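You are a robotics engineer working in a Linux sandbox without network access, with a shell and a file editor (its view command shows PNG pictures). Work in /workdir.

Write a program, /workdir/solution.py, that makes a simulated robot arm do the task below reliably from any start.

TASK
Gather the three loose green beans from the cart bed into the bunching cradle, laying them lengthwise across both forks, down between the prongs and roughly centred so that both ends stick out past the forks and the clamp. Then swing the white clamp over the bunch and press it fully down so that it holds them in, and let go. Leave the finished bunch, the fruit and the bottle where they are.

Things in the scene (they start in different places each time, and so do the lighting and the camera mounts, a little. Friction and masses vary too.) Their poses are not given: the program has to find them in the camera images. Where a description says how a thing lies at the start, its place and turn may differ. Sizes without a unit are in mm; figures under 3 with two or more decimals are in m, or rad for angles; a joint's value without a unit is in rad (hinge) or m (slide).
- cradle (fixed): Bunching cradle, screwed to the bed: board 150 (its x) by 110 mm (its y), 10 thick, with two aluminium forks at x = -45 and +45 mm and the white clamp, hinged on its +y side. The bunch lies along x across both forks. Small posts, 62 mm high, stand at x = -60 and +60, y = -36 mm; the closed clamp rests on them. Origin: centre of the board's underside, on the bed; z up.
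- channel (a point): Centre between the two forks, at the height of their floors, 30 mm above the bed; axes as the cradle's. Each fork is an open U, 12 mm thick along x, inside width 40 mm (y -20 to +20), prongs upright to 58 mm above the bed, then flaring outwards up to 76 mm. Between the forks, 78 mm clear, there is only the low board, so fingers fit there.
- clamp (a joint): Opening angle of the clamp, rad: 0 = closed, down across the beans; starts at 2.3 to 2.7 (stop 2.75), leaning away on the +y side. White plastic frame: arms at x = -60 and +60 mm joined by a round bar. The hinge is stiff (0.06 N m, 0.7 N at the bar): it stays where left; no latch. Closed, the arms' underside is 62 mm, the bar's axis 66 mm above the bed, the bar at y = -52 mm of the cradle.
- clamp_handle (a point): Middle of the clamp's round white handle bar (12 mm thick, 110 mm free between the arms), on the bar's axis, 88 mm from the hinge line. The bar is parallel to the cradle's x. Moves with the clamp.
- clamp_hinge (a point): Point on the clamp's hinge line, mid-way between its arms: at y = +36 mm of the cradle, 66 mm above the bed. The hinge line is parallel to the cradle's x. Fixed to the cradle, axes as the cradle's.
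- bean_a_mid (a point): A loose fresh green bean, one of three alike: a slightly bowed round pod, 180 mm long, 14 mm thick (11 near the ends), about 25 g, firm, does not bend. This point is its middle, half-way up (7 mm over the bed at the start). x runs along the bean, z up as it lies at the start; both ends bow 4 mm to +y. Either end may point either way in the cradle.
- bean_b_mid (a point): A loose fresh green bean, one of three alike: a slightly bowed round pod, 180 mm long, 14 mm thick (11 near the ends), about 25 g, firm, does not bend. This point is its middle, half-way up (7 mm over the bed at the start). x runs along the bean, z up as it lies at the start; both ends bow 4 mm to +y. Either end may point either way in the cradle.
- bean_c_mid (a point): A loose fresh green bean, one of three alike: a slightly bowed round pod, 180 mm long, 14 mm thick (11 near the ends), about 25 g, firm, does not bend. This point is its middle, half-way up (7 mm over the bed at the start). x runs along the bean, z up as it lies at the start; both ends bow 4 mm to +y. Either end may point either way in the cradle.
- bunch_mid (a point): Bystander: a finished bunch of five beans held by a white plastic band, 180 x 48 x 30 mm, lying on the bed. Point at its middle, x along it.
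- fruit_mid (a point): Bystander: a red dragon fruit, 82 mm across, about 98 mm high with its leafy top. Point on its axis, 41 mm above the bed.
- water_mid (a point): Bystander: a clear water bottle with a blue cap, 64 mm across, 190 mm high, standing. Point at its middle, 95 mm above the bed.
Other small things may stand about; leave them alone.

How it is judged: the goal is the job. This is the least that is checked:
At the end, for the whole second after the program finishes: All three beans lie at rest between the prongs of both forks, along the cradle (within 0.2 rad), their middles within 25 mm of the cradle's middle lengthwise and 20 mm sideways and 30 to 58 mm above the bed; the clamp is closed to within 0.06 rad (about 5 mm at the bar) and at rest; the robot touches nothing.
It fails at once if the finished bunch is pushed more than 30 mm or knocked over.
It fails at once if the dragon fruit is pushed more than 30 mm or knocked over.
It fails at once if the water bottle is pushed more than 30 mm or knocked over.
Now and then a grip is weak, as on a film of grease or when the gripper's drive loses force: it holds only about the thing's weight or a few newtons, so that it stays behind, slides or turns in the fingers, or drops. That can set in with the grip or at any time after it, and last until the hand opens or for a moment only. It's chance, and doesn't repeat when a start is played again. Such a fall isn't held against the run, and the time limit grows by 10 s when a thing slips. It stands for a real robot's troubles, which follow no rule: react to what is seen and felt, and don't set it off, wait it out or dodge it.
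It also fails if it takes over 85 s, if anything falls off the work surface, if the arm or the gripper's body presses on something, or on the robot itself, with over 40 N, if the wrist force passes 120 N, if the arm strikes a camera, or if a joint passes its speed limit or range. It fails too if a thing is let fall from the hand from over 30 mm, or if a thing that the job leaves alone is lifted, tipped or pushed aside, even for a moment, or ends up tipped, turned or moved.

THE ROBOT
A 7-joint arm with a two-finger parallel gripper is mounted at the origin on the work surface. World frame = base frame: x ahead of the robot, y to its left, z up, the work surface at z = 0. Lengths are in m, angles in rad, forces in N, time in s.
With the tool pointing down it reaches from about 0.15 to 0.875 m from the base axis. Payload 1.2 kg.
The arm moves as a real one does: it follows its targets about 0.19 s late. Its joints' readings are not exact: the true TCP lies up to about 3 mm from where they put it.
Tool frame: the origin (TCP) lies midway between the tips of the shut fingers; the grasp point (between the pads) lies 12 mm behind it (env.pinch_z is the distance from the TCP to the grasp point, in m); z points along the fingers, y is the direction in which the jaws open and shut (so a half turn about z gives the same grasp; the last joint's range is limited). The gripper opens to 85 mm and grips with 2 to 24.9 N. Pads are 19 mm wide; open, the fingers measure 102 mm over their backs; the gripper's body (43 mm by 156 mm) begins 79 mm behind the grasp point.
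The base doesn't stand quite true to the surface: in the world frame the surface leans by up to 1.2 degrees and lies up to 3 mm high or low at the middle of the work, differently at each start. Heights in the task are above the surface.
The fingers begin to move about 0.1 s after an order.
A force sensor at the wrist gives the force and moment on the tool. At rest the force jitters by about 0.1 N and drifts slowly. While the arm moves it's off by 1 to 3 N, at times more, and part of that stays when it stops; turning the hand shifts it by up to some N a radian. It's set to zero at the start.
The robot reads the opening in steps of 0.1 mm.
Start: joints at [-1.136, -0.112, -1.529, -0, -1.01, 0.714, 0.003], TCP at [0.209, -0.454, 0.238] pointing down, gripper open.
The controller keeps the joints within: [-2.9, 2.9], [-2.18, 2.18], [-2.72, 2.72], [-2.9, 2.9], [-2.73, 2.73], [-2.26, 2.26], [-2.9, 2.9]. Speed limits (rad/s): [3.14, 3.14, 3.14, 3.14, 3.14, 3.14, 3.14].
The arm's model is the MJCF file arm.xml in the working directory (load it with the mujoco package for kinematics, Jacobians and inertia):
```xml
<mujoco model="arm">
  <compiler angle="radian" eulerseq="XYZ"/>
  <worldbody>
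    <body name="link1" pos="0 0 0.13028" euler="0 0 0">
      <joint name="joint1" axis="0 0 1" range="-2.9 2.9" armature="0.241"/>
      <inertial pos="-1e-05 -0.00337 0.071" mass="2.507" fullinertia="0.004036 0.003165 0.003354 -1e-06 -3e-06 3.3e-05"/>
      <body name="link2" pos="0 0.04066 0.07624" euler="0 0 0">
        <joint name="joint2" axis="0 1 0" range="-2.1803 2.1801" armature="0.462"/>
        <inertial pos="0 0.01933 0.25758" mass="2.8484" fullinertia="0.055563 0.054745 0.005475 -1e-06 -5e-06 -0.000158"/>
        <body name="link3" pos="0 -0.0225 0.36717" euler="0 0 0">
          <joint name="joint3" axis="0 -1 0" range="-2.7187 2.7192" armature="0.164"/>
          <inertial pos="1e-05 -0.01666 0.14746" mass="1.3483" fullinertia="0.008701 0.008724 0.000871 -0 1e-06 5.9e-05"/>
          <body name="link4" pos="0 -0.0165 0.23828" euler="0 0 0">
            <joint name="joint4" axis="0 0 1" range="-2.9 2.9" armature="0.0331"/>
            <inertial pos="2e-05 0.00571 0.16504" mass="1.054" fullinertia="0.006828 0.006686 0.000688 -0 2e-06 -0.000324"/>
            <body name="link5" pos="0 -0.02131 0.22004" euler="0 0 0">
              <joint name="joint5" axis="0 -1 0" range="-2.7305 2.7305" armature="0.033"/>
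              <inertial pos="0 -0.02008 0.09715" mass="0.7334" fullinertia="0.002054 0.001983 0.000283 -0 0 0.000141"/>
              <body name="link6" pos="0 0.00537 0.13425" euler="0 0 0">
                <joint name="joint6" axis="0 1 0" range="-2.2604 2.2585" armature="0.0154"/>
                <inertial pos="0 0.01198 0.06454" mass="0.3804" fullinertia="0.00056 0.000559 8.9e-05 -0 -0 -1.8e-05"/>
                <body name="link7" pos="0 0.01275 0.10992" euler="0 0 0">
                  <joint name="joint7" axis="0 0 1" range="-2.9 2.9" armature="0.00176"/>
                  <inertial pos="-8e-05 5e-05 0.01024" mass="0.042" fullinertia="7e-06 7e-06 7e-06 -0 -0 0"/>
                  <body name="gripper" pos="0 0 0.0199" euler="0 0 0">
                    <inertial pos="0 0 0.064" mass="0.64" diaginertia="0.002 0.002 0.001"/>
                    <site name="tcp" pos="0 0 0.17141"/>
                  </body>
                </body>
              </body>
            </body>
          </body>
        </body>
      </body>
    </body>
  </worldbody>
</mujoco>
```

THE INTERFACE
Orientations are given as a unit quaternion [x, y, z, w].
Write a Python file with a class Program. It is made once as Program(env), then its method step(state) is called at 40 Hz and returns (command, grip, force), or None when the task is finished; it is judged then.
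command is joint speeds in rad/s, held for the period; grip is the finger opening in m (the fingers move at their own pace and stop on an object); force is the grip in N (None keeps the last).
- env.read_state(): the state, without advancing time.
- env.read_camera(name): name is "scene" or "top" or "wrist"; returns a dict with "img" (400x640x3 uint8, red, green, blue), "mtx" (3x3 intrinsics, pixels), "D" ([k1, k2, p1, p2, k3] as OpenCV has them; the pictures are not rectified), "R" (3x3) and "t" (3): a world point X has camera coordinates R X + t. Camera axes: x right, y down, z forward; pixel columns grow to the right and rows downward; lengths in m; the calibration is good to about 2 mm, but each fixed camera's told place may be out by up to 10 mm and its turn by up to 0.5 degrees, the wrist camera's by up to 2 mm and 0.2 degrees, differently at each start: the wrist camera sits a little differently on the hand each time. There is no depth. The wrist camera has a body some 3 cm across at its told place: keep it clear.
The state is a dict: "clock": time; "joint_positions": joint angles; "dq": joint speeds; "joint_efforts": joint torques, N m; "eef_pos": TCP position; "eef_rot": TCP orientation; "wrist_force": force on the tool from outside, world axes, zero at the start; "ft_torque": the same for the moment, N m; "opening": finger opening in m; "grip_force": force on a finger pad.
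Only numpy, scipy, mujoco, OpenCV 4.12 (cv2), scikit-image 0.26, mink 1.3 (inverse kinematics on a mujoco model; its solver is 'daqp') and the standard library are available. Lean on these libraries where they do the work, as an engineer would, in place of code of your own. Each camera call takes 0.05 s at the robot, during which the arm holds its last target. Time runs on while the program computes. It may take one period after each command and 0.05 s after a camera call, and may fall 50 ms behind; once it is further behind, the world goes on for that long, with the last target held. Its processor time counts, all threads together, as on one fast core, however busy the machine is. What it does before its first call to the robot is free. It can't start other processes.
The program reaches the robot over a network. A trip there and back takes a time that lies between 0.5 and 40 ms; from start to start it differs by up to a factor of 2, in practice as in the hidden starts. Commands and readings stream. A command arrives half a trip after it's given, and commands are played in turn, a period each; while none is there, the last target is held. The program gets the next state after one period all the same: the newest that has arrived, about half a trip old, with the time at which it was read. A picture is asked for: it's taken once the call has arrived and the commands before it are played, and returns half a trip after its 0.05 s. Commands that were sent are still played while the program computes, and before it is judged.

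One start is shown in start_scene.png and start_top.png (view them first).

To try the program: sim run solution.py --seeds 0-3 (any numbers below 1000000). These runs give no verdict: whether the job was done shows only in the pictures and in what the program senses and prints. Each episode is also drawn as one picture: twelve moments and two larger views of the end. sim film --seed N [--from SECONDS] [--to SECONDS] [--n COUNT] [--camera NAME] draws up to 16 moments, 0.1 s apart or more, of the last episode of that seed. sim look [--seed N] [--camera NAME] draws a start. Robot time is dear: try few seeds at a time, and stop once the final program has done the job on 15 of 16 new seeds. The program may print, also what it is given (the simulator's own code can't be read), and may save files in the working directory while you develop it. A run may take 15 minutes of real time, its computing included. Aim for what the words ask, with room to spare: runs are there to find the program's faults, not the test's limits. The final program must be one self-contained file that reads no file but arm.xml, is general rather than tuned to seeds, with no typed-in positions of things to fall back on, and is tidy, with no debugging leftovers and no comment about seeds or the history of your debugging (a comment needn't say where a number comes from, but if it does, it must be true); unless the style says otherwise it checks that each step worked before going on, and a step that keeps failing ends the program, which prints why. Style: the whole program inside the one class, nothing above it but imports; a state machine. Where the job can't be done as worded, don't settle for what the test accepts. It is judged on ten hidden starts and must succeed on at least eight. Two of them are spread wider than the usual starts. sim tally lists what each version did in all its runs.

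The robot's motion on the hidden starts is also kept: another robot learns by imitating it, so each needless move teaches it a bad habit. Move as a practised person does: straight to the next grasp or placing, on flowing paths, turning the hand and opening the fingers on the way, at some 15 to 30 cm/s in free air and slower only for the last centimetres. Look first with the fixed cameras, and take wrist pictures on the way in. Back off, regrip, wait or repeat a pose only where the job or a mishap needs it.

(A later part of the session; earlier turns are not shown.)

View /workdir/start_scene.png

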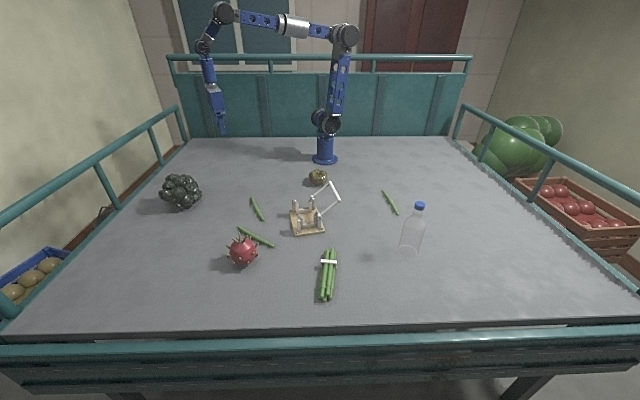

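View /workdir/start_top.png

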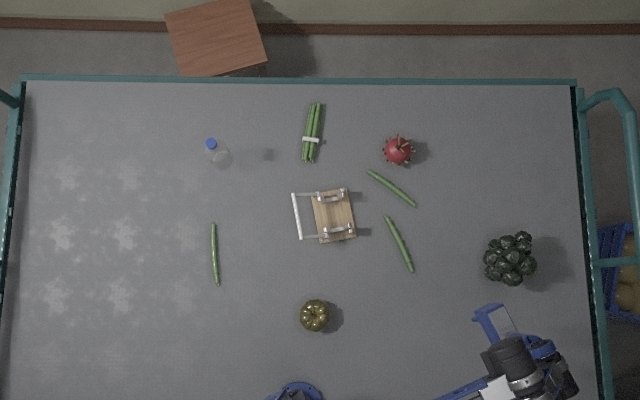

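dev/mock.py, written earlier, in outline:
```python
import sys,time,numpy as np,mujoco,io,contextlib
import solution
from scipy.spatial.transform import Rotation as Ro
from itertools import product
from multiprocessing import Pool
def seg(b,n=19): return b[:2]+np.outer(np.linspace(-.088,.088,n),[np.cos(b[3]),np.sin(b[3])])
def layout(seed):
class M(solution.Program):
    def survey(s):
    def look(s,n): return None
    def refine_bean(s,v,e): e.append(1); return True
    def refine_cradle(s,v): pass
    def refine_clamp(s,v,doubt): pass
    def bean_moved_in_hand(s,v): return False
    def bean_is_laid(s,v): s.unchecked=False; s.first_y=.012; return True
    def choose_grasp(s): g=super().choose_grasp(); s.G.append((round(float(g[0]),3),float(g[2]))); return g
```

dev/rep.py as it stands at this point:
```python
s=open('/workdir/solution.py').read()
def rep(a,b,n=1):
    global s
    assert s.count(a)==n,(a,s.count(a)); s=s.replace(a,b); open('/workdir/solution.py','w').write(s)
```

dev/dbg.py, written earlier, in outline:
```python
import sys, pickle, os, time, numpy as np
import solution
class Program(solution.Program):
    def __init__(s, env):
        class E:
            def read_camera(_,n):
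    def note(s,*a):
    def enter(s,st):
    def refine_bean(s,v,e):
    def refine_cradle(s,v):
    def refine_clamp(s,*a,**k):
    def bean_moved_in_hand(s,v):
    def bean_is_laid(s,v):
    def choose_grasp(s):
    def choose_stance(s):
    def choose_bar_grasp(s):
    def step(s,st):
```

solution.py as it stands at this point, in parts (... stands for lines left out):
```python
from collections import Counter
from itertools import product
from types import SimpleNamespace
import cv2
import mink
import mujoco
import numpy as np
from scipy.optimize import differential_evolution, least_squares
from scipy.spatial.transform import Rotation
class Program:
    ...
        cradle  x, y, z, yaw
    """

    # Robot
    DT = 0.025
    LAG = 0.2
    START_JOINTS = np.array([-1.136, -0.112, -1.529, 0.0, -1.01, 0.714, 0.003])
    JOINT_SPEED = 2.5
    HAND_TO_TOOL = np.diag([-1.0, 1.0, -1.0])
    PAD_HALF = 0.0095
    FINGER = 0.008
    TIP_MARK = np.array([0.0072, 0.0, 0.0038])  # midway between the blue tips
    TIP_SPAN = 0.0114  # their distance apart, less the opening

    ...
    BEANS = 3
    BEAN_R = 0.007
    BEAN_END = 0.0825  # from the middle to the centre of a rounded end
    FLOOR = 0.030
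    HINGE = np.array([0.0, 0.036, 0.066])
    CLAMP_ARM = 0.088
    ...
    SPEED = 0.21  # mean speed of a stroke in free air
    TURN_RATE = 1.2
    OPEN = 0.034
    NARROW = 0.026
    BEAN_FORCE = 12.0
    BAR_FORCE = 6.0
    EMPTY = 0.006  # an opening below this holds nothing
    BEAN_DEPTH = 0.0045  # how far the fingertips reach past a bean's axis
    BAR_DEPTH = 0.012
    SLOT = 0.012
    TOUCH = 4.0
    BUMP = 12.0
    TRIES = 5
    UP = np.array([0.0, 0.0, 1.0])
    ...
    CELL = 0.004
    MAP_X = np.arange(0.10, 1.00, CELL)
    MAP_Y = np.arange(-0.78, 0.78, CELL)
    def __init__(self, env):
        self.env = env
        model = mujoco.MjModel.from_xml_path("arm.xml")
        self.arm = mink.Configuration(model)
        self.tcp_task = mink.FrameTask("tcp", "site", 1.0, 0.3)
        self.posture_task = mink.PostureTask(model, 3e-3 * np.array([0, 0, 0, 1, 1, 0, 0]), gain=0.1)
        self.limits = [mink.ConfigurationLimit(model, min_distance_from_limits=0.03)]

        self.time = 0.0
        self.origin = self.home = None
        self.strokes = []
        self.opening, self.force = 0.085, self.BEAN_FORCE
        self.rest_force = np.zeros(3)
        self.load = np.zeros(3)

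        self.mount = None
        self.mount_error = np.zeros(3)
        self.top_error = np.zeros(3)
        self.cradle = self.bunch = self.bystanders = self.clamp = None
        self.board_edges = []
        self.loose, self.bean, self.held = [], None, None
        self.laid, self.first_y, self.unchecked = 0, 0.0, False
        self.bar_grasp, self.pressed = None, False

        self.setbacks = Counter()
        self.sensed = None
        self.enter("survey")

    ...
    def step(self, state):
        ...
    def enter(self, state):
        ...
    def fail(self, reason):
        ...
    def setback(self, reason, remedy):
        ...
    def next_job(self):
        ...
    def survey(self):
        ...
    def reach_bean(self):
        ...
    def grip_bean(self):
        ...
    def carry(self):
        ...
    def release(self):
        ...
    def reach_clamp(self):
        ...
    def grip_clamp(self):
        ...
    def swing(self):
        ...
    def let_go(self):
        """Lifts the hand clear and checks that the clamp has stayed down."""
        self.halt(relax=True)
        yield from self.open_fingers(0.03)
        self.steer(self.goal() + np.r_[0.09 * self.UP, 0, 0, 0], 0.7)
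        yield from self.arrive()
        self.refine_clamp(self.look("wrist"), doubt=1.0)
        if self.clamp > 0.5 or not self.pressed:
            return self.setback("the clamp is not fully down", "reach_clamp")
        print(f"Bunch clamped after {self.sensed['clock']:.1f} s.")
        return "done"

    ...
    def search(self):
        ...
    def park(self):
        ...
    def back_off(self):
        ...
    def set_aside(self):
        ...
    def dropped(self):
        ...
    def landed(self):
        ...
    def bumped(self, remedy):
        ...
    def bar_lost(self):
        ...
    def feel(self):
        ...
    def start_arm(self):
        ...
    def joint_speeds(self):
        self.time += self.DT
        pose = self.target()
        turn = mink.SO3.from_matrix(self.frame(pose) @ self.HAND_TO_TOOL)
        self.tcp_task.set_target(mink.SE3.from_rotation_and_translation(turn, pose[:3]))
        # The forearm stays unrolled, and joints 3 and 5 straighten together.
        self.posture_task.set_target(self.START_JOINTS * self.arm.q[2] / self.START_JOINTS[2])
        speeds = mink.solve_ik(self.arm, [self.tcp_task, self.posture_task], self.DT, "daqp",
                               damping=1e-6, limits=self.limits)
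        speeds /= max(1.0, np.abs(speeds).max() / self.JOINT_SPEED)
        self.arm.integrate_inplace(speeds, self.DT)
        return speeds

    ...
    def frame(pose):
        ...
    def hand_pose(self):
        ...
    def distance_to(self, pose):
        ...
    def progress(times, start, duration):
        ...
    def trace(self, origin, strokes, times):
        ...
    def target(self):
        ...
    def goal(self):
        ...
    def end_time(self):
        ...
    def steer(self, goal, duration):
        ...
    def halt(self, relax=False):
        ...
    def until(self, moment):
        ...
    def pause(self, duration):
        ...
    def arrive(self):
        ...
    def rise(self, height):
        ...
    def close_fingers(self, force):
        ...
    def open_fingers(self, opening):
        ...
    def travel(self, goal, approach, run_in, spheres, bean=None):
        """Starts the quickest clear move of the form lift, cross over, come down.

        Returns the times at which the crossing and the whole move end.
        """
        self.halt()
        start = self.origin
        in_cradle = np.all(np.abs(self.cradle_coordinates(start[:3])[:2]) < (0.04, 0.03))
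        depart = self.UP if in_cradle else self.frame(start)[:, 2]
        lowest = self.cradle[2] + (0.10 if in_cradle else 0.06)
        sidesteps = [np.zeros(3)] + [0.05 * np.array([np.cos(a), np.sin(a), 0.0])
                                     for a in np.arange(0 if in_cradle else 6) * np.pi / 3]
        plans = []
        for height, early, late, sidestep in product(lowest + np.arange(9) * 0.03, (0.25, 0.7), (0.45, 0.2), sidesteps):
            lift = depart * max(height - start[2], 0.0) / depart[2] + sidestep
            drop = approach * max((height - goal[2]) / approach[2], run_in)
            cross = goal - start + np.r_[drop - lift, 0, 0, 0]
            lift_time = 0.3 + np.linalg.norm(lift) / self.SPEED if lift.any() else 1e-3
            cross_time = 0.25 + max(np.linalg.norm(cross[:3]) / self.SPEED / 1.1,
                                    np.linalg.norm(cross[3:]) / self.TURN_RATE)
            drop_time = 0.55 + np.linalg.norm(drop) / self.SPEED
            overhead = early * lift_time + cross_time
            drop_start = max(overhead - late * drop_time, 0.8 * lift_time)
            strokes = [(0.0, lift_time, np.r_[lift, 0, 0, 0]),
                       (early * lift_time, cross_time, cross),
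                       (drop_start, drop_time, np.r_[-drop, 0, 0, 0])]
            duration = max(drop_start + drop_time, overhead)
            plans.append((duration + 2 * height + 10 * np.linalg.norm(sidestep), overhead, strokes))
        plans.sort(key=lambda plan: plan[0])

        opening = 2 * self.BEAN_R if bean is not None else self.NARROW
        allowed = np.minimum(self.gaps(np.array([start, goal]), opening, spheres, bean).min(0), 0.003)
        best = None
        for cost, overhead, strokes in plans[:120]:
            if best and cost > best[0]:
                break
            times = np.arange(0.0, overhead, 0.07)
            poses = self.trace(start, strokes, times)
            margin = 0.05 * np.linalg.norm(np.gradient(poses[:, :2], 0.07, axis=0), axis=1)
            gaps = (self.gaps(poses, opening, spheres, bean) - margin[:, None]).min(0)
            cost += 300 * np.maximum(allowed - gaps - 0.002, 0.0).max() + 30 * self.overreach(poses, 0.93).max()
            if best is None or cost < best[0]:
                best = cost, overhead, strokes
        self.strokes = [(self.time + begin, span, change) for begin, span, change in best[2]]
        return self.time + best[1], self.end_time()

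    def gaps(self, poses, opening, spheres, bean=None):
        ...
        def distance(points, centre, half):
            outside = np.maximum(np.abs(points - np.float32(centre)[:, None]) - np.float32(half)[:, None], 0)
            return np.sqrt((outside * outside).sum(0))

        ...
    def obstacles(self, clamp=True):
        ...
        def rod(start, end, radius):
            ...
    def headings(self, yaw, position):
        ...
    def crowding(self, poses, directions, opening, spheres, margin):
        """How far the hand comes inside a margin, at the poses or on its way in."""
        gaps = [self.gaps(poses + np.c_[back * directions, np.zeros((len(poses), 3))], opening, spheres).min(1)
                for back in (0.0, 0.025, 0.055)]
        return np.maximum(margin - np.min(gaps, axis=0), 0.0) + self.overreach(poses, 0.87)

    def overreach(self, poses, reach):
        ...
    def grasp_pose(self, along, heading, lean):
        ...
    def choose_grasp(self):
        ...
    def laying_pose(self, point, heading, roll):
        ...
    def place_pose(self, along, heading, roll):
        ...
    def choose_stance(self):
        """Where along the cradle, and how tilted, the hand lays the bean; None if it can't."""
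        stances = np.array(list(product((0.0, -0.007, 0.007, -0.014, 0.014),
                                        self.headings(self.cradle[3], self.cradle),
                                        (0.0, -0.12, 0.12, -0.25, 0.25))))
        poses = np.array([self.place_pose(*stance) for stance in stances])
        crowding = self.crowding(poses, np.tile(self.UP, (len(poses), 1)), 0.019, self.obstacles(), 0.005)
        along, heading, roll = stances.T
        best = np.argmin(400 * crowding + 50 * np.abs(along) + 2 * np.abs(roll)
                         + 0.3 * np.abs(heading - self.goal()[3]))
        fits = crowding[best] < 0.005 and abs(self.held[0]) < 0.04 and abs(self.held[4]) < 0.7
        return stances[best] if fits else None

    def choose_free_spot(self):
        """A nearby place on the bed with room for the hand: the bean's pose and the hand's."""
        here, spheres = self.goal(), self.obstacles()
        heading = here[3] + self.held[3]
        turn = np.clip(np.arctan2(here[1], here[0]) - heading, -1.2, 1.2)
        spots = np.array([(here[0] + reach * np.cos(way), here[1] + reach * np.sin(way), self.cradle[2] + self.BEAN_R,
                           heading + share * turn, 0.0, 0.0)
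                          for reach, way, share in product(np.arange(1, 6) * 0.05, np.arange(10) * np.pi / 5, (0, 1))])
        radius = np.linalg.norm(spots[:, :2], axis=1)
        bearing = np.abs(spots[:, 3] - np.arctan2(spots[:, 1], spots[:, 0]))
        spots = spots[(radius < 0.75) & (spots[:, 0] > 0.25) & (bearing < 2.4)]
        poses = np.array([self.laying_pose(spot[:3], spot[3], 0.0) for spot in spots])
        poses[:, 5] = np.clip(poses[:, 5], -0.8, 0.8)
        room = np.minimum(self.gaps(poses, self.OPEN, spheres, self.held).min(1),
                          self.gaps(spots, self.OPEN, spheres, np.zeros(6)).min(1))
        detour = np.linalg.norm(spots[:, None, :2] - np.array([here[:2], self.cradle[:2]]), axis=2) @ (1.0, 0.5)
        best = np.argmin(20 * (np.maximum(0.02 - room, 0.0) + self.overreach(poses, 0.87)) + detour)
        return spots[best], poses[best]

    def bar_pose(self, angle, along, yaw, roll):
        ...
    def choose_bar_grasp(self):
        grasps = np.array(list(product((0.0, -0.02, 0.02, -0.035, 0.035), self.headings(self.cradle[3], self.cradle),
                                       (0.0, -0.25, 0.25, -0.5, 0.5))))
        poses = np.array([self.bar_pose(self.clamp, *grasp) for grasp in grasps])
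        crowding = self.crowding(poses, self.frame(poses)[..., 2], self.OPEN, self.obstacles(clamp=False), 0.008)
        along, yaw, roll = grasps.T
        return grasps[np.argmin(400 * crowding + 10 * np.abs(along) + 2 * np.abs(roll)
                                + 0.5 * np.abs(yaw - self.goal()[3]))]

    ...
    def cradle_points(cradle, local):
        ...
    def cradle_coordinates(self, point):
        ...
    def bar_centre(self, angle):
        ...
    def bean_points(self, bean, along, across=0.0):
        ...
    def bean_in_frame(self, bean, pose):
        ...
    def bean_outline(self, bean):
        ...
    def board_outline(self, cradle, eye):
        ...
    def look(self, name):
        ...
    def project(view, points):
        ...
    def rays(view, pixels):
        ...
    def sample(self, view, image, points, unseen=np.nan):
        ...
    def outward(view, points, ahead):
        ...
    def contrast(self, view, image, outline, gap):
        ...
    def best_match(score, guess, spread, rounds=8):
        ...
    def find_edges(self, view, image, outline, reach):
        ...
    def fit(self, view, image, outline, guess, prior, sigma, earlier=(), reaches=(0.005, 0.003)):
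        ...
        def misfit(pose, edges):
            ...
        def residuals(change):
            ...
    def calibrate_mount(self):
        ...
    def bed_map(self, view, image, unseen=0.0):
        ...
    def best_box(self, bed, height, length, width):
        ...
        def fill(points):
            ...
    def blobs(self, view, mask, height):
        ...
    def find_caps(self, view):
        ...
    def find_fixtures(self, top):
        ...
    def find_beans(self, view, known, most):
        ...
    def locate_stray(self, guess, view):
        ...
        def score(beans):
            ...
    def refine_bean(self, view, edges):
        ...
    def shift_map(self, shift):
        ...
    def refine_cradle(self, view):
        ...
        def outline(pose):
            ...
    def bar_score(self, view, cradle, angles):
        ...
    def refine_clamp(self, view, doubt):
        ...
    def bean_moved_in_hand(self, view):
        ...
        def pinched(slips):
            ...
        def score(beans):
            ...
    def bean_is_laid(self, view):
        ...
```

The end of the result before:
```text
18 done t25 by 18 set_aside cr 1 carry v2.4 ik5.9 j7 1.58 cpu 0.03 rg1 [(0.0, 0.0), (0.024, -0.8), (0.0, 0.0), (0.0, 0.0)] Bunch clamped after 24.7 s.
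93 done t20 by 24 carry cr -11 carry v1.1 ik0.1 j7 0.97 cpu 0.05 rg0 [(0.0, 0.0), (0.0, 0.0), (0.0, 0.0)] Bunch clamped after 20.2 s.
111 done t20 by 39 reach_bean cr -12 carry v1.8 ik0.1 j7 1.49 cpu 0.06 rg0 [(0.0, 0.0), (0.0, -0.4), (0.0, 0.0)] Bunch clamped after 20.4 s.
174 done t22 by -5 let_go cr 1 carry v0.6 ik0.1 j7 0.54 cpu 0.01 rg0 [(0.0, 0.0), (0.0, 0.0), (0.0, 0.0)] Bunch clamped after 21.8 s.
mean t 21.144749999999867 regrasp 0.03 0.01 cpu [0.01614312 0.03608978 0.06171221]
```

```bash
cd /workdir; cat > dev/mock1.py <<'E'
import sys; sys.path.insert(0,'dev')
import mock,numpy as np
np.set_printoptions(precision=3,suppress=True,linewidth=200)
T=mock.M.travel
def tr(s,goal,*a):
    r=T(s,goal,*a)
    ts=np.arange(s.time,r[1],.03); P=s.trace(s.origin,s.strokes,ts); g=s.gaps(P,.014,a[2],a[3] if len(a)>3 else None); i,j=np.unravel_index(g.argmin(),g.shape)
    print(s.state,'start',s.cradle_coordinates(s.origin[:3]),'lift',s.strokes[0][2][:3],'drop',s.strokes[2][2][:3],'min %.3f t %.2f'%(g.min(),ts[i]-s.time),s.cradle_coordinates(a[2][j,:3]),file=sys.stderr); return r
mock.M.travel=tr
for k in sys.argv[1:]:
    L=mock.layout(int(k)); print(L,file=sys.stderr); mock.run(int(k))
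E
python dev/mock1.py 93 111 174 18
```

```text
(array([0.554, 0.132, 0.   , 0.275]), array([0.67 , 0.267]), array([ 0.757, -0.234]), array([0.794, 0.041, 0.007, 0.144]), [array([ 0.544, -0.09 ,  0.007, -1.132,  0.   ,  0.   ]), array([ 0.571, -0.368,  0.007, -1.019,  0.   ,  0.   ]), array([0.534, 0.256, 0.007, 0.869, 0.   , 0.   ])], 2.584028208214795)
reach_bean start [-0.49  -0.47   0.239] lift [0. 0. 0.] drop [-0.   0.  -0.1] min 0.030 t 0.00 [-0.045  0.     0.024]
carry start [-0.119 -0.485  0.003] lift [0.    0.    0.057] drop [-0.    -0.    -0.093] min 0.001 t 2.97 [0.045 0.026 0.049]
reach_bean start [0.    0.012 0.036] lift [0.    0.    0.124] drop [-0.    -0.    -0.158] min -0.009 t 1.20 [0.015 0.111 0.113]
carry start [0.015 0.125 0.003] lift [0.    0.    0.147] drop [-0.    -0.    -0.114] min -0.012 t 0.66 [0.    0.111 0.113]
reach_bean start [ 0.    -0.012  0.036] lift [0.    0.    0.064] drop [-0.   0.  -0.1] min 0.025 t 0.39 [-0.045 -0.035  0.072]
carry start [-0.069 -0.21   0.003] lift [0.    0.    0.057] drop [-0.    -0.    -0.093] min 0.013 t 1.98 [0.045 0.026 0.056]
reach_clamp start [0.    0.    0.047] lift [0.    0.    0.053] drop [-0.   -0.   -0.05] min -0.002 t 1.11 [0.    0.111 0.113]
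(array([0.45 , 0.125, 0.   , 0.018]), array([0.755, 0.254]), array([ 0.781, -0.224]), array([ 0.773, -0.114,  0.007, -0.262]), [array([ 0.513, -0.096,  0.007, -1.006,  0.   ,  0.   ]), array([ 0.561, -0.454,  0.007, -1.311,  0.   ,  0.   ]), array([ 0.388,  0.236,  0.007, -0.386,  0.   ,  0.   ])], 2.4920660871654827)
reach_bean start [-0.251 -0.574  0.239] lift [0. 0. 0.] drop [-0.   0.  -0.1] min 0.030 t 0.00 [-0.045 -0.     0.024]
carry start [ 0.101 -0.58   0.003] lift [0.    0.    0.057] drop [-0.    -0.    -0.093] min 0.001 t 3.36 [-0.045  0.026  0.049]
reach_bean start [0.    0.012 0.036] lift [0.    0.    0.124] drop [ 0.06  -0.024 -0.154] min 0.009 t 0.00 [-0.015  0.106  0.119]
carry start [-0.06   0.113  0.006] lift [-0.043 -0.016  0.174] drop [-0.    -0.    -0.141] min -0.012 t 0.66 [-0.06   0.096  0.112]
reach_bean start [-0.    -0.012  0.039] lift [0.    0.    0.061] drop [-0.   0.  -0.1] min 0.011 t 0.00 [-0.045 -0.035  0.072]
carry start [ 0.06  -0.222  0.003] lift [0.    0.    0.057] drop [-0.    -0.    -0.093] min 0.013 t 1.83 [-0.045 -0.025  0.056]
reach_clamp start [ 0.    -0.     0.047] lift [0.    0.    0.053] drop [-0.   -0.   -0.05] min -0.002 t 1.11 [-0.     0.106  0.119]
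(array([ 0.723, -0.121,  0.   ,  0.312]), array([0.683, 0.323]), array([ 0.738, -0.234]), array([ 0.77 ,  0.042,  0.007, -0.177]), [array([ 0.493, -0.197,  0.007, -0.198,  0.   ,  0.   ]), array([ 0.547, -0.392,  0.007, -0.726,  0.   ,  0.   ]), array([0.42 , 0.289, 0.007, 0.265, 0.   , 0.   ])], 2.639476978791211)
reach_bean start [-0.591 -0.159  0.239] lift [0. 0. 0.] drop [-0.   0.  -0.1] min 0.030 t 0.00 [-0.045 -0.     0.024]
carry start [-0.251 -0.204  0.003] lift [0.    0.    0.147] drop [-0.    -0.    -0.115] min 0.001 t 2.34 [-0.045  0.025  0.049]
reach_bean start [0.    0.012 0.035] lift [0.    0.    0.065] drop [-0.   0.  -0.1] min 0.013 t 0.42 [-0.045  0.035  0.072]
carry start [-0.242 -0.001  0.003] lift [0.    0.    0.087] drop [-0.    -0.    -0.093] min 0.001 t 1.95 [ 0.045 -0.025  0.041]
reach_bean start [ 0.    -0.012  0.035] lift [0.    0.    0.125] drop [-0.    -0.    -0.158] min 0.020 t 0.00 [-0.02  -0.112  0.082]
carry start [-0.162  0.483  0.003] lift [0.    0.    0.117] drop [-0.    -0.    -0.093] min 0.013 t 3.06 [ 0.045 -0.025  0.056]
reach_clamp start [0.    0.    0.047] lift [0.    0.    0.053] drop [-0.   -0.   -0.05] min -0.002 t 1.11 [0.    0.113 0.108]
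(array([ 0.545,  0.076,  0.   , -0.207]), array([0.659, 0.33 ]), array([ 0.738, -0.261]), array([ 0.808, -0.035,  0.007, -0.357]), [array([ 0.465, -0.136,  0.007,  1.279,  0.   ,  0.   ]), array([ 0.595, -0.293,  0.007, -1.49 ,  0.   ,  0.   ]), array([0.6  , 0.401, 0.007, 0.393, 0.   , 0.   ])], 2.5550496751652263)
reach_bean start [-0.22  -0.588  0.239] lift [0. 0. 0.] drop [-0.   0.  -0.1] min 0.030 t 0.00 [-0.045 -0.     0.024]
carry start [-0.035 -0.225  0.003] lift [0.    0.    0.057] drop [-0.    -0.    -0.093] min 0.001 t 2.22 [-0.045  0.025  0.041]
reach_bean start [0.    0.012 0.036] lift [0.    0.    0.124] drop [ 0.143  0.059 -0.151] min 0.009 t 2.49 [0.06  0.272 0.081]
set_aside start [0.007 0.343 0.009] lift [-0.048 -0.02   0.051] drop [-0.   -0.   -0.06] min 0.009 t 0.00 [0.06  0.272 0.081]
reach_bean start [-0.072  0.335  0.011] lift [-0.046 -0.019  0.049] drop [-0.  -0.  -0.1] min 0.030 t 0.00 [-0.045 -0.     0.024]
carry start [-0.091  0.322  0.003] lift [-0.025 -0.043  0.147] drop [-0.    -0.    -0.115] min 0.001 t 2.34 [-0.045 -0.025  0.041]
reach_bean start [ 0.    -0.012  0.035] lift [0.    0.    0.065] drop [-0.   0.  -0.1] min 0.026 t 0.39 [ 0.045 -0.035  0.072]
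carry start [ 0.125 -0.351  0.003] lift [0.    0.    0.057] drop [-0.    -0.    -0.093] min 0.013 t 2.43 [ 0.045 -0.025  0.056]
reach_clamp start [ 0.    -0.     0.047] lift [0.    0.    0.053] drop [-0.    0.   -0.05] min -0.002 t 1.11 [0.    0.109 0.115]
```

```bash
cd /workdir; python - <<'E'
import sys; sys.path.insert(0,'dev')
from rep import rep
import rep as R
rep('''            outside = np.maximum(np.abs(points - np.float32(centre)[:, None]) - np.float32(half)[:, None], 0)
            return np.sqrt((outside * outside).sum(0))
''','''            beyond = np.abs(points - np.float32(centre)[:, None]) - np.float32(half)[:, None]
            return np.sqrt((np.maximum(beyond, 0) ** 2).sum(0)) + np.minimum(beyond.max(0), 0)
''')
rep('''        sidesteps = [np.zeros(3)] + [0.05 * np.array([np.cos(a), np.sin(a), 0.0])
                                     for a in np.arange(0 if in_cradle else 6) * np.pi / 3]
''','''        sidesteps = [np.zeros(3)]
        if not in_cradle:
            sidesteps += [reach * np.array([np.cos(way), np.sin(way), 0.0])
                          for reach, way in product((0.05, 0.11), np.arange(6) * np.pi / 3)]
''')
rep("plans[:120]","plans[:300]")
rep('''        along, yaw, roll = grasps.T
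''','''        closed = np.array([self.bar_pose(0.0, along, yaw, 0.0) for along, yaw, _ in grasps])
        crowding += self.crowding(closed, np.tile(self.UP, (len(closed), 1)), 0.02, self.bystanders, 0.008)
        along, yaw, roll = grasps.T
''')
rep("self.open_fingers(0.03)","self.open_fingers(0.02)")
rep("self.overreach(poses, 0.87)\n\n","self.overreach(poses, 0.86)\n\n")
E
OMP_NUM_THREADS=1 OPENBLAS_NUM_THREADS=1 python dev/mock.py 600
```

```text
18 done t25 by 18 set_aside cr 1 carry v2.4 ik5.9 j7 1.58 cpu 0.04 rg1 [(0.0, 0.0), (0.024, -0.8), (0.0, 0.0), (0.0, 0.0)] Bunch clamped after 24.7 s.
93 done t24 by 39 reach_bean cr -5 reach_bean v2.5 ik5.7 j7 2.04 cpu 0.05 rg1 [(0.0, 0.0), (-0.065, -0.8), (0.0, 0.0), (0.0, 0.0)] Bunch clamped after 23.7 s.
303 done t22 by -2 carry cr 1 carry v2.1 ik0.2 j7 1.91 cpu 0.06 rg0 [(0.0, 0.0), (0.0, 0.0), (0.0, 0.0)] Bunch clamped after 22.4 s.
392 done t24 by 17 set_aside cr 1 carry v2.5 ik23.2 j7 1.46 cpu 0.03 rg1 [(0.0, 0.0), (-0.012, -0.8), (0.0, 0.0), (0.0, 0.0)] Bunch clamped after 23.6 s.
399 done t23 by 11 carry cr -7 carry v1.6 ik0.1 j7 1.56 cpu 0.20 rg0 [(0.0, 0.0), (-0.012, 0.2), (0.0, 0.0)] Bunch clamped after 22.5 s.
470 done t22 by 15 set_aside cr 1 carry v2.5 ik7.9 j7 1.68 cpu 0.05 rg1 [(0.0, 0.0), (0.0, 0.0), (0.024, -0.8), (0.0, 0.0)] Bunch clamped after 22.3 s.
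488 done t20 by 19 carry cr 1 carry v2.5 ik5.4 j7 1.75 cpu 0.04 rg0 [(0.0, 0.0), (0.0, 0.0), (0.012, -0.6)] Bunch clamped after 20.1 s.
492 done t22 by 4 let_go cr 1 carry v1.2 ik0.1 j7 1.11 cpu 0.03 rg0 [(0.0, 0.0), (0.0, 0.0), (0.0, 0.0)] Bunch clamped after 21.8 s.
522 done t21 by 39 reach_bean cr 1 carry v2.2 ik0.2 j7 2.07 cpu 0.07 rg0 [(0.0, 0.0), (0.0, -0.4), (0.0, 0.0)] Bunch clamped after 21.1 s.
556 done t21 by 5 reach_clamp cr 1 carry v0.7 ik0.1 j7 0.89 cpu 0.03 rg0 [(0.0, 0.0), (0.0, 0.0), (0.0, 0.0)] Bunch clamped after 21.0 s.
mean t 21.152583333333197 regrasp 0.025 0.025 cpu [0.02732255 0.05447901 0.19753181]
```

```bash
cd /workdir; python - <<'E'
import sys; sys.path.insert(0,'dev')
from rep import rep
rep("        self.time += self.DT\n","        self.time += self.pace * self.DT\n")
rep('''        speeds /= max(1.0, np.abs(speeds).max() / self.JOINT_SPEED)
''','''        # The move is slowed where it would drive a joint too fast.
        fastest = np.abs(speeds).max() / self.JOINT_SPEED
        self.pace = np.clip(self.pace / max(fastest, 0.92), 0.2, 1.0)
        speeds /= max(1.0, fastest / 1.3)
''')
rep("JOINT_SPEED = 2.5","JOINT_SPEED = 1.8")
rep("        self.time = 0.0\n","        self.time, self.pace = 0.0, 1.0\n")
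E
python dev/mock1.py 303 556 392 2>&1 | cut -c1-330; OMP_NUM_THREADS=1 OPENBLAS_NUM_THREADS=1 python dev/mock.py 600
```

```text
(array([0.59 , 0.136, 0.   , 0.263]), array([0.697, 0.196]), array([ 0.707, -0.22 ]), array([ 0.837, -0.039,  0.007, -0.237]), [array([ 0.554, -0.124,  0.007,  0.008,  0.   ,  0.   ]), array([ 0.477, -0.42 ,  0.007, -0.825,  0.   ,  0.   ]), array([ 0.444,  0.335,  0.007, -1.262,  0.   ,  0.   ])], 2.670326516233388)
reach_bean start [-0.521 -0.471  0.239] lift [0. 0. 0.] drop [-0.   0.  -0.1] min 0.030 t 0.00 [-0.045 -0.     0.024]
carry start [-0.254 -0.507  0.003] lift [0.    0.    0.177] drop [-0.    -0.    -0.144] min -0.011 t 3.33 [0.119 0.03  0.125]
reach_bean start [0.    0.013 0.036] lift [0.    0.    0.094] drop [-0.     0.    -0.128] min 0.006 t 0.00 [0.119 0.03  0.15 ]
carry start [-0.089  0.23   0.003] lift [0.    0.    0.177] drop [-0.    -0.    -0.144] min 0.001 t 2.91 [ 0.045 -0.025  0.041]
reach_bean start [-0.    -0.012  0.036] lift [0.    0.    0.064] drop [-0.  -0.  -0.1] min 0.012 t 0.00 [0.119 0.03  0.15 ]
carry start [-0.103 -0.242  0.003] lift [0.    0.    0.177] drop [-0.    -0.    -0.129] min -0.004 t 2.49 [0.119 0.03  0.059]
reach_clamp start [0.    0.001 0.051] lift [0.    0.    0.049] drop [-0.   -0.   -0.05] min -0.002 t 1.11 [-0.     0.114  0.106]
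(array([ 0.663,  0.084,  0.   , -0.071]), array([0.681, 0.241]), array([ 0.721, -0.265]), array([ 0.838, -0.102,  0.007,  0.293]), [array([ 0.483, -0.144,  0.007, -0.539,  0.   ,  0.   ]), array([ 0.561, -0.395,  0.007, -1.503,  0.   ,  0.   ]), array([ 0.423,  0.275,  0.007, -0.225,  0.   ,  0.   ])], 2.428676436695382)
reach_bean start [-0.414 -0.569  0.239] lift [0. 0. 0.] drop [-0.   0.  -0.1] min 0.030 t 0.00 [-0.045  0.     0.024]
carry start [-0.068 -0.485  0.003] lift [0.    0.    0.057] drop [-0.    -0.    -0.093] min 0.001 t 2.94 [0.045 0.025 0.049]
reach_bean start [0.    0.012 0.036] lift [0.    0.    0.124] drop [-0.     0.    -0.158] min 0.017 t 0.00 [-0.     0.103  0.124]
carry start [-0.254  0.173  0.003] lift [0.    0.    0.147] drop [-0.    -0.    -0.115] min 0.001 t 2.37 [ 0.045 -0.025  0.041]
reach_bean start [ 0.    -0.012  0.035] lift [0.    0.    0.065] drop [-0.   0.  -0.1] min 0.020 t 0.42 [-0.045 -0.035  0.072]
carry start [-0.163 -0.24   0.003] lift [0.    0.    0.057] drop [-0.    -0.    -0.093] min 0.013 t 2.10 [-0.045 -0.025  0.056]
reach_clamp start [ 0.    -0.     0.047] lift [0.    0.    0.053] drop [ 0.001  0.012 -0.048] min -0.002 t 1.08 [-0.03   0.103  0.124]
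(array([0.479, 0.002, 0.   , 0.26 ]), array([0.691, 0.24 ]), array([ 0.729, -0.281]), array([ 0.832, -0.027,  0.007, -0.24 ]), [array([ 0.618, -0.294,  0.007, -0.871,  0.   ,  0.   ]), array([ 0.43 , -0.311,  0.007, -0.542,  0.   ,  0.   ]), array([0.642, 0.305, 0.007, 0.747, 0.   , 0.   ])], 2.6651878987940627)
reach_bean start [-0.378 -0.371  0.239] lift [0. 0. 0.] drop [-0.   0.  -0.1] min 0.030 t 0.00 [-0.045  0.     0.024]
carry start [-0.128 -0.29   0.003] lift [0.    0.    0.057] drop [-0.    -0.    -0.093] min 0.001 t 2.19 [0.045 0.025 0.049]
reach_bean start [0.    0.012 0.036] lift [0.    0.    0.124] drop [ 0.114  0.105 -0.151] min 0.008 t 2.28 [0.266 0.176 0.081]
set_aside start [0.225 0.246 0.009] lift [-0.038 -0.035  0.051] drop [-0.   -0.   -0.06] min 0.008 t 0.00 [0.266 0.176 0.081]
reach_bean start [0.116 0.269 0.012] lift [-0.045 -0.021  0.048] drop [-0.  -0.  -0.1] min 0.030 t 0.00 [-0.045  0.     0.024]
carry start [0.128 0.271 0.003] lift [0.    0.    0.147] drop [-0.    -0.    -0.114] min 0.001 t 2.25 [-0.045 -0.025  0.049]
reach_bean start [ 0.    -0.012  0.036] lift [0.    0.    0.064] drop [-0.   0.  -0.1] min 0.012 t 2.31 [ 0.169 -0.338  0.082]
carry start [ 0.058 -0.322  0.003] lift [0.    0.    0.057] drop [-0.    -0.    -0.093] min 0.012 t 0.00 [ 0.169 -0.338  0.082]
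reach_clamp start [0.    0.    0.047] lift [0.    0.    0.053] drop [-0.   -0.   -0.05] min -0.002 t 1.11 [0.    0.114 0.106]
93 done t24 by 39 reach_bean cr -4 reach_bean v1.8 ik0.3 j7 2.04 cpu 0.06 rg1 [(0.0, 0.0), (-0.065, -0.8), (0.0, 0.0), (0.0, 0.0)] Bunch clamped after 24.1 s.
303 done t23 by -2 carry cr 1 carry v1.8 ik0.1 j7 1.91 cpu 0.07 rg0 [(0.0, 0.0), (0.0, 0.0), (0.0, 0.0)] Bunch clamped after 22.5 s.
399 done t23 by 11 carry cr -7 carry v1.6 ik0.1 j7 1.56 cpu 0.18 rg0 [(0.0, 0.0), (-0.012, 0.2), (0.0, 0.0)] Bunch clamped after 22.5 s.
492 done t22 by 4 let_go cr 1 carry v1.2 ik0.1 j7 1.11 cpu 0.03 rg0 [(0.0, 0.0), (0.0, 0.0), (0.0, 0.0)] Bunch clamped after 21.8 s.
556 done t21 by 5 reach_clamp cr 1 carry v0.7 ik0.1 j7 0.89 cpu 0.03 rg0 [(0.0, 0.0), (0.0, 0.0), (0.0, 0.0)] Bunch clamped after 21.0 s.
mean t 21.158291666666532 regrasp 0.025 0.025 cpu [0.02915565 0.05900679 0.18134519]
```

```bash
cd /workdir; python - <<'E'
import sys; sys.path.insert(0,'dev')
from rep import rep
rep('''        best = np.argmin(400 * crowding + 50 * np.abs(along) + 2 * np.abs(roll)
                         + 0.3 * np.abs(heading - self.goal()[3]))
        fits = crowding[best] < 0.005 and abs(self.held[0]) < 0.04 and abs(self.held[4]) < 0.7
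        return stances[best] if fits else None
''','''        brushing = np.maximum(-self.gaps(poses, 0.019, self.bystanders, self.held).min(1), 0.0)
        best = np.argmin(400 * (crowding + brushing) + 50 * np.abs(along) + 2 * np.abs(roll)
                         + 0.3 * np.abs(heading - self.goal()[3]))
        offset, pitch = abs(self.held[0]), abs(self.held[4])
        held_square = offset < 0.008 and pitch < 0.1
        fits = crowding[best] < 0.005 and offset < 0.04 and pitch < 0.7
        return stances[best] if held_square or fits else None
''')
E
cat > dev/fault.py <<'E'
import sys, numpy as np
sys.path.insert(0,'/workdir/dev')
import dbg
class Base(dbg.Program):
    faults=[]
    def __init__(s,env):
        super().__init__(env); s.todo=list(s.faults); s.n=0; s.carries=0
    def step(s,st):
        r=super().step(st)
        if r is None: return r
        if s.n==0 and s.todo and s.cradle is not None:
            h=s.cradle_coordinates(st['eef_pos'])
            if s.todo[0][0](s,h): s.n=s.todo.pop(0)[1]; s.note('FAULT',h)
        if s.n>0:
            s.n-=1
            if s.state in('carry','swing'): return r[0],0.022,r[2]
        return r
E
cat > dev/f1.py <<'E'
import sys, numpy as np
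sys.path.insert(0,'/workdir/dev')
import fault
class Program(fault.Base):
    faults=[(lambda s,h:s.state=='carry' and h[2]>.05,6),
            (lambda s,h:s.state=='carry' and s.laid==1 and abs(h[1])<.02 and h[2]<.10,6),
            (lambda s,h:s.state=='carry' and s.laid==2 and abs(h[1])<.09,6),
            (lambda s,h:s.state=='swing' and s.clamp<2.3,16)]
E
sim run dev/f1.py --seeds 8,9
```

```text
seed 8: ran (35.28 s, 0.15 s of it while the program computed)
  peaks (forces smoothed over 0.04 s; joint_speed as a share of its limit): {'wrist_N': 18.73, 'joint_speed': 0.49}
  printed:
    4.3 s, carry: the bean slipped out
    7.4 s, carry: the bean slipped out
    17.9 s, carry: the bean slipped out
    25.1 s, carry: the bean moved in the fingers
    25.3 s, carry: the bean slipped out
    28.2 s, grip_bean: the fingers missed the bean
    33.1 s, carry: the bean moved in the fingers
    Stopped in set_aside: the bean slipped out, 5 times.
    /workdir/data/run_13838.pkl
seed 9: ran (35.48 s, 0.05 s of it while the program computed)
  peaks (forces smoothed over 0.04 s; joint_speed as a share of its limit): {'wrist_N': 30.66, 'joint_speed': 0.43}
  printed:
    4.0 s, carry: the bean slipped out
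    14.7 s, carry: the bean slipped out
    21.9 s, carry: the bean moved in the fingers
    22.1 s, set_aside: the bean slipped out
    24.0 s, reach_bean: the hand met something
    Bunch clamped after 34.1 s.
    /workdir/data/run_13839.pkl
seed 8 drawn, picture: /workdir/pics/film_21_8.png
seed 9 drawn, picture: /workdir/pics/film_21_9.png
2 run
```

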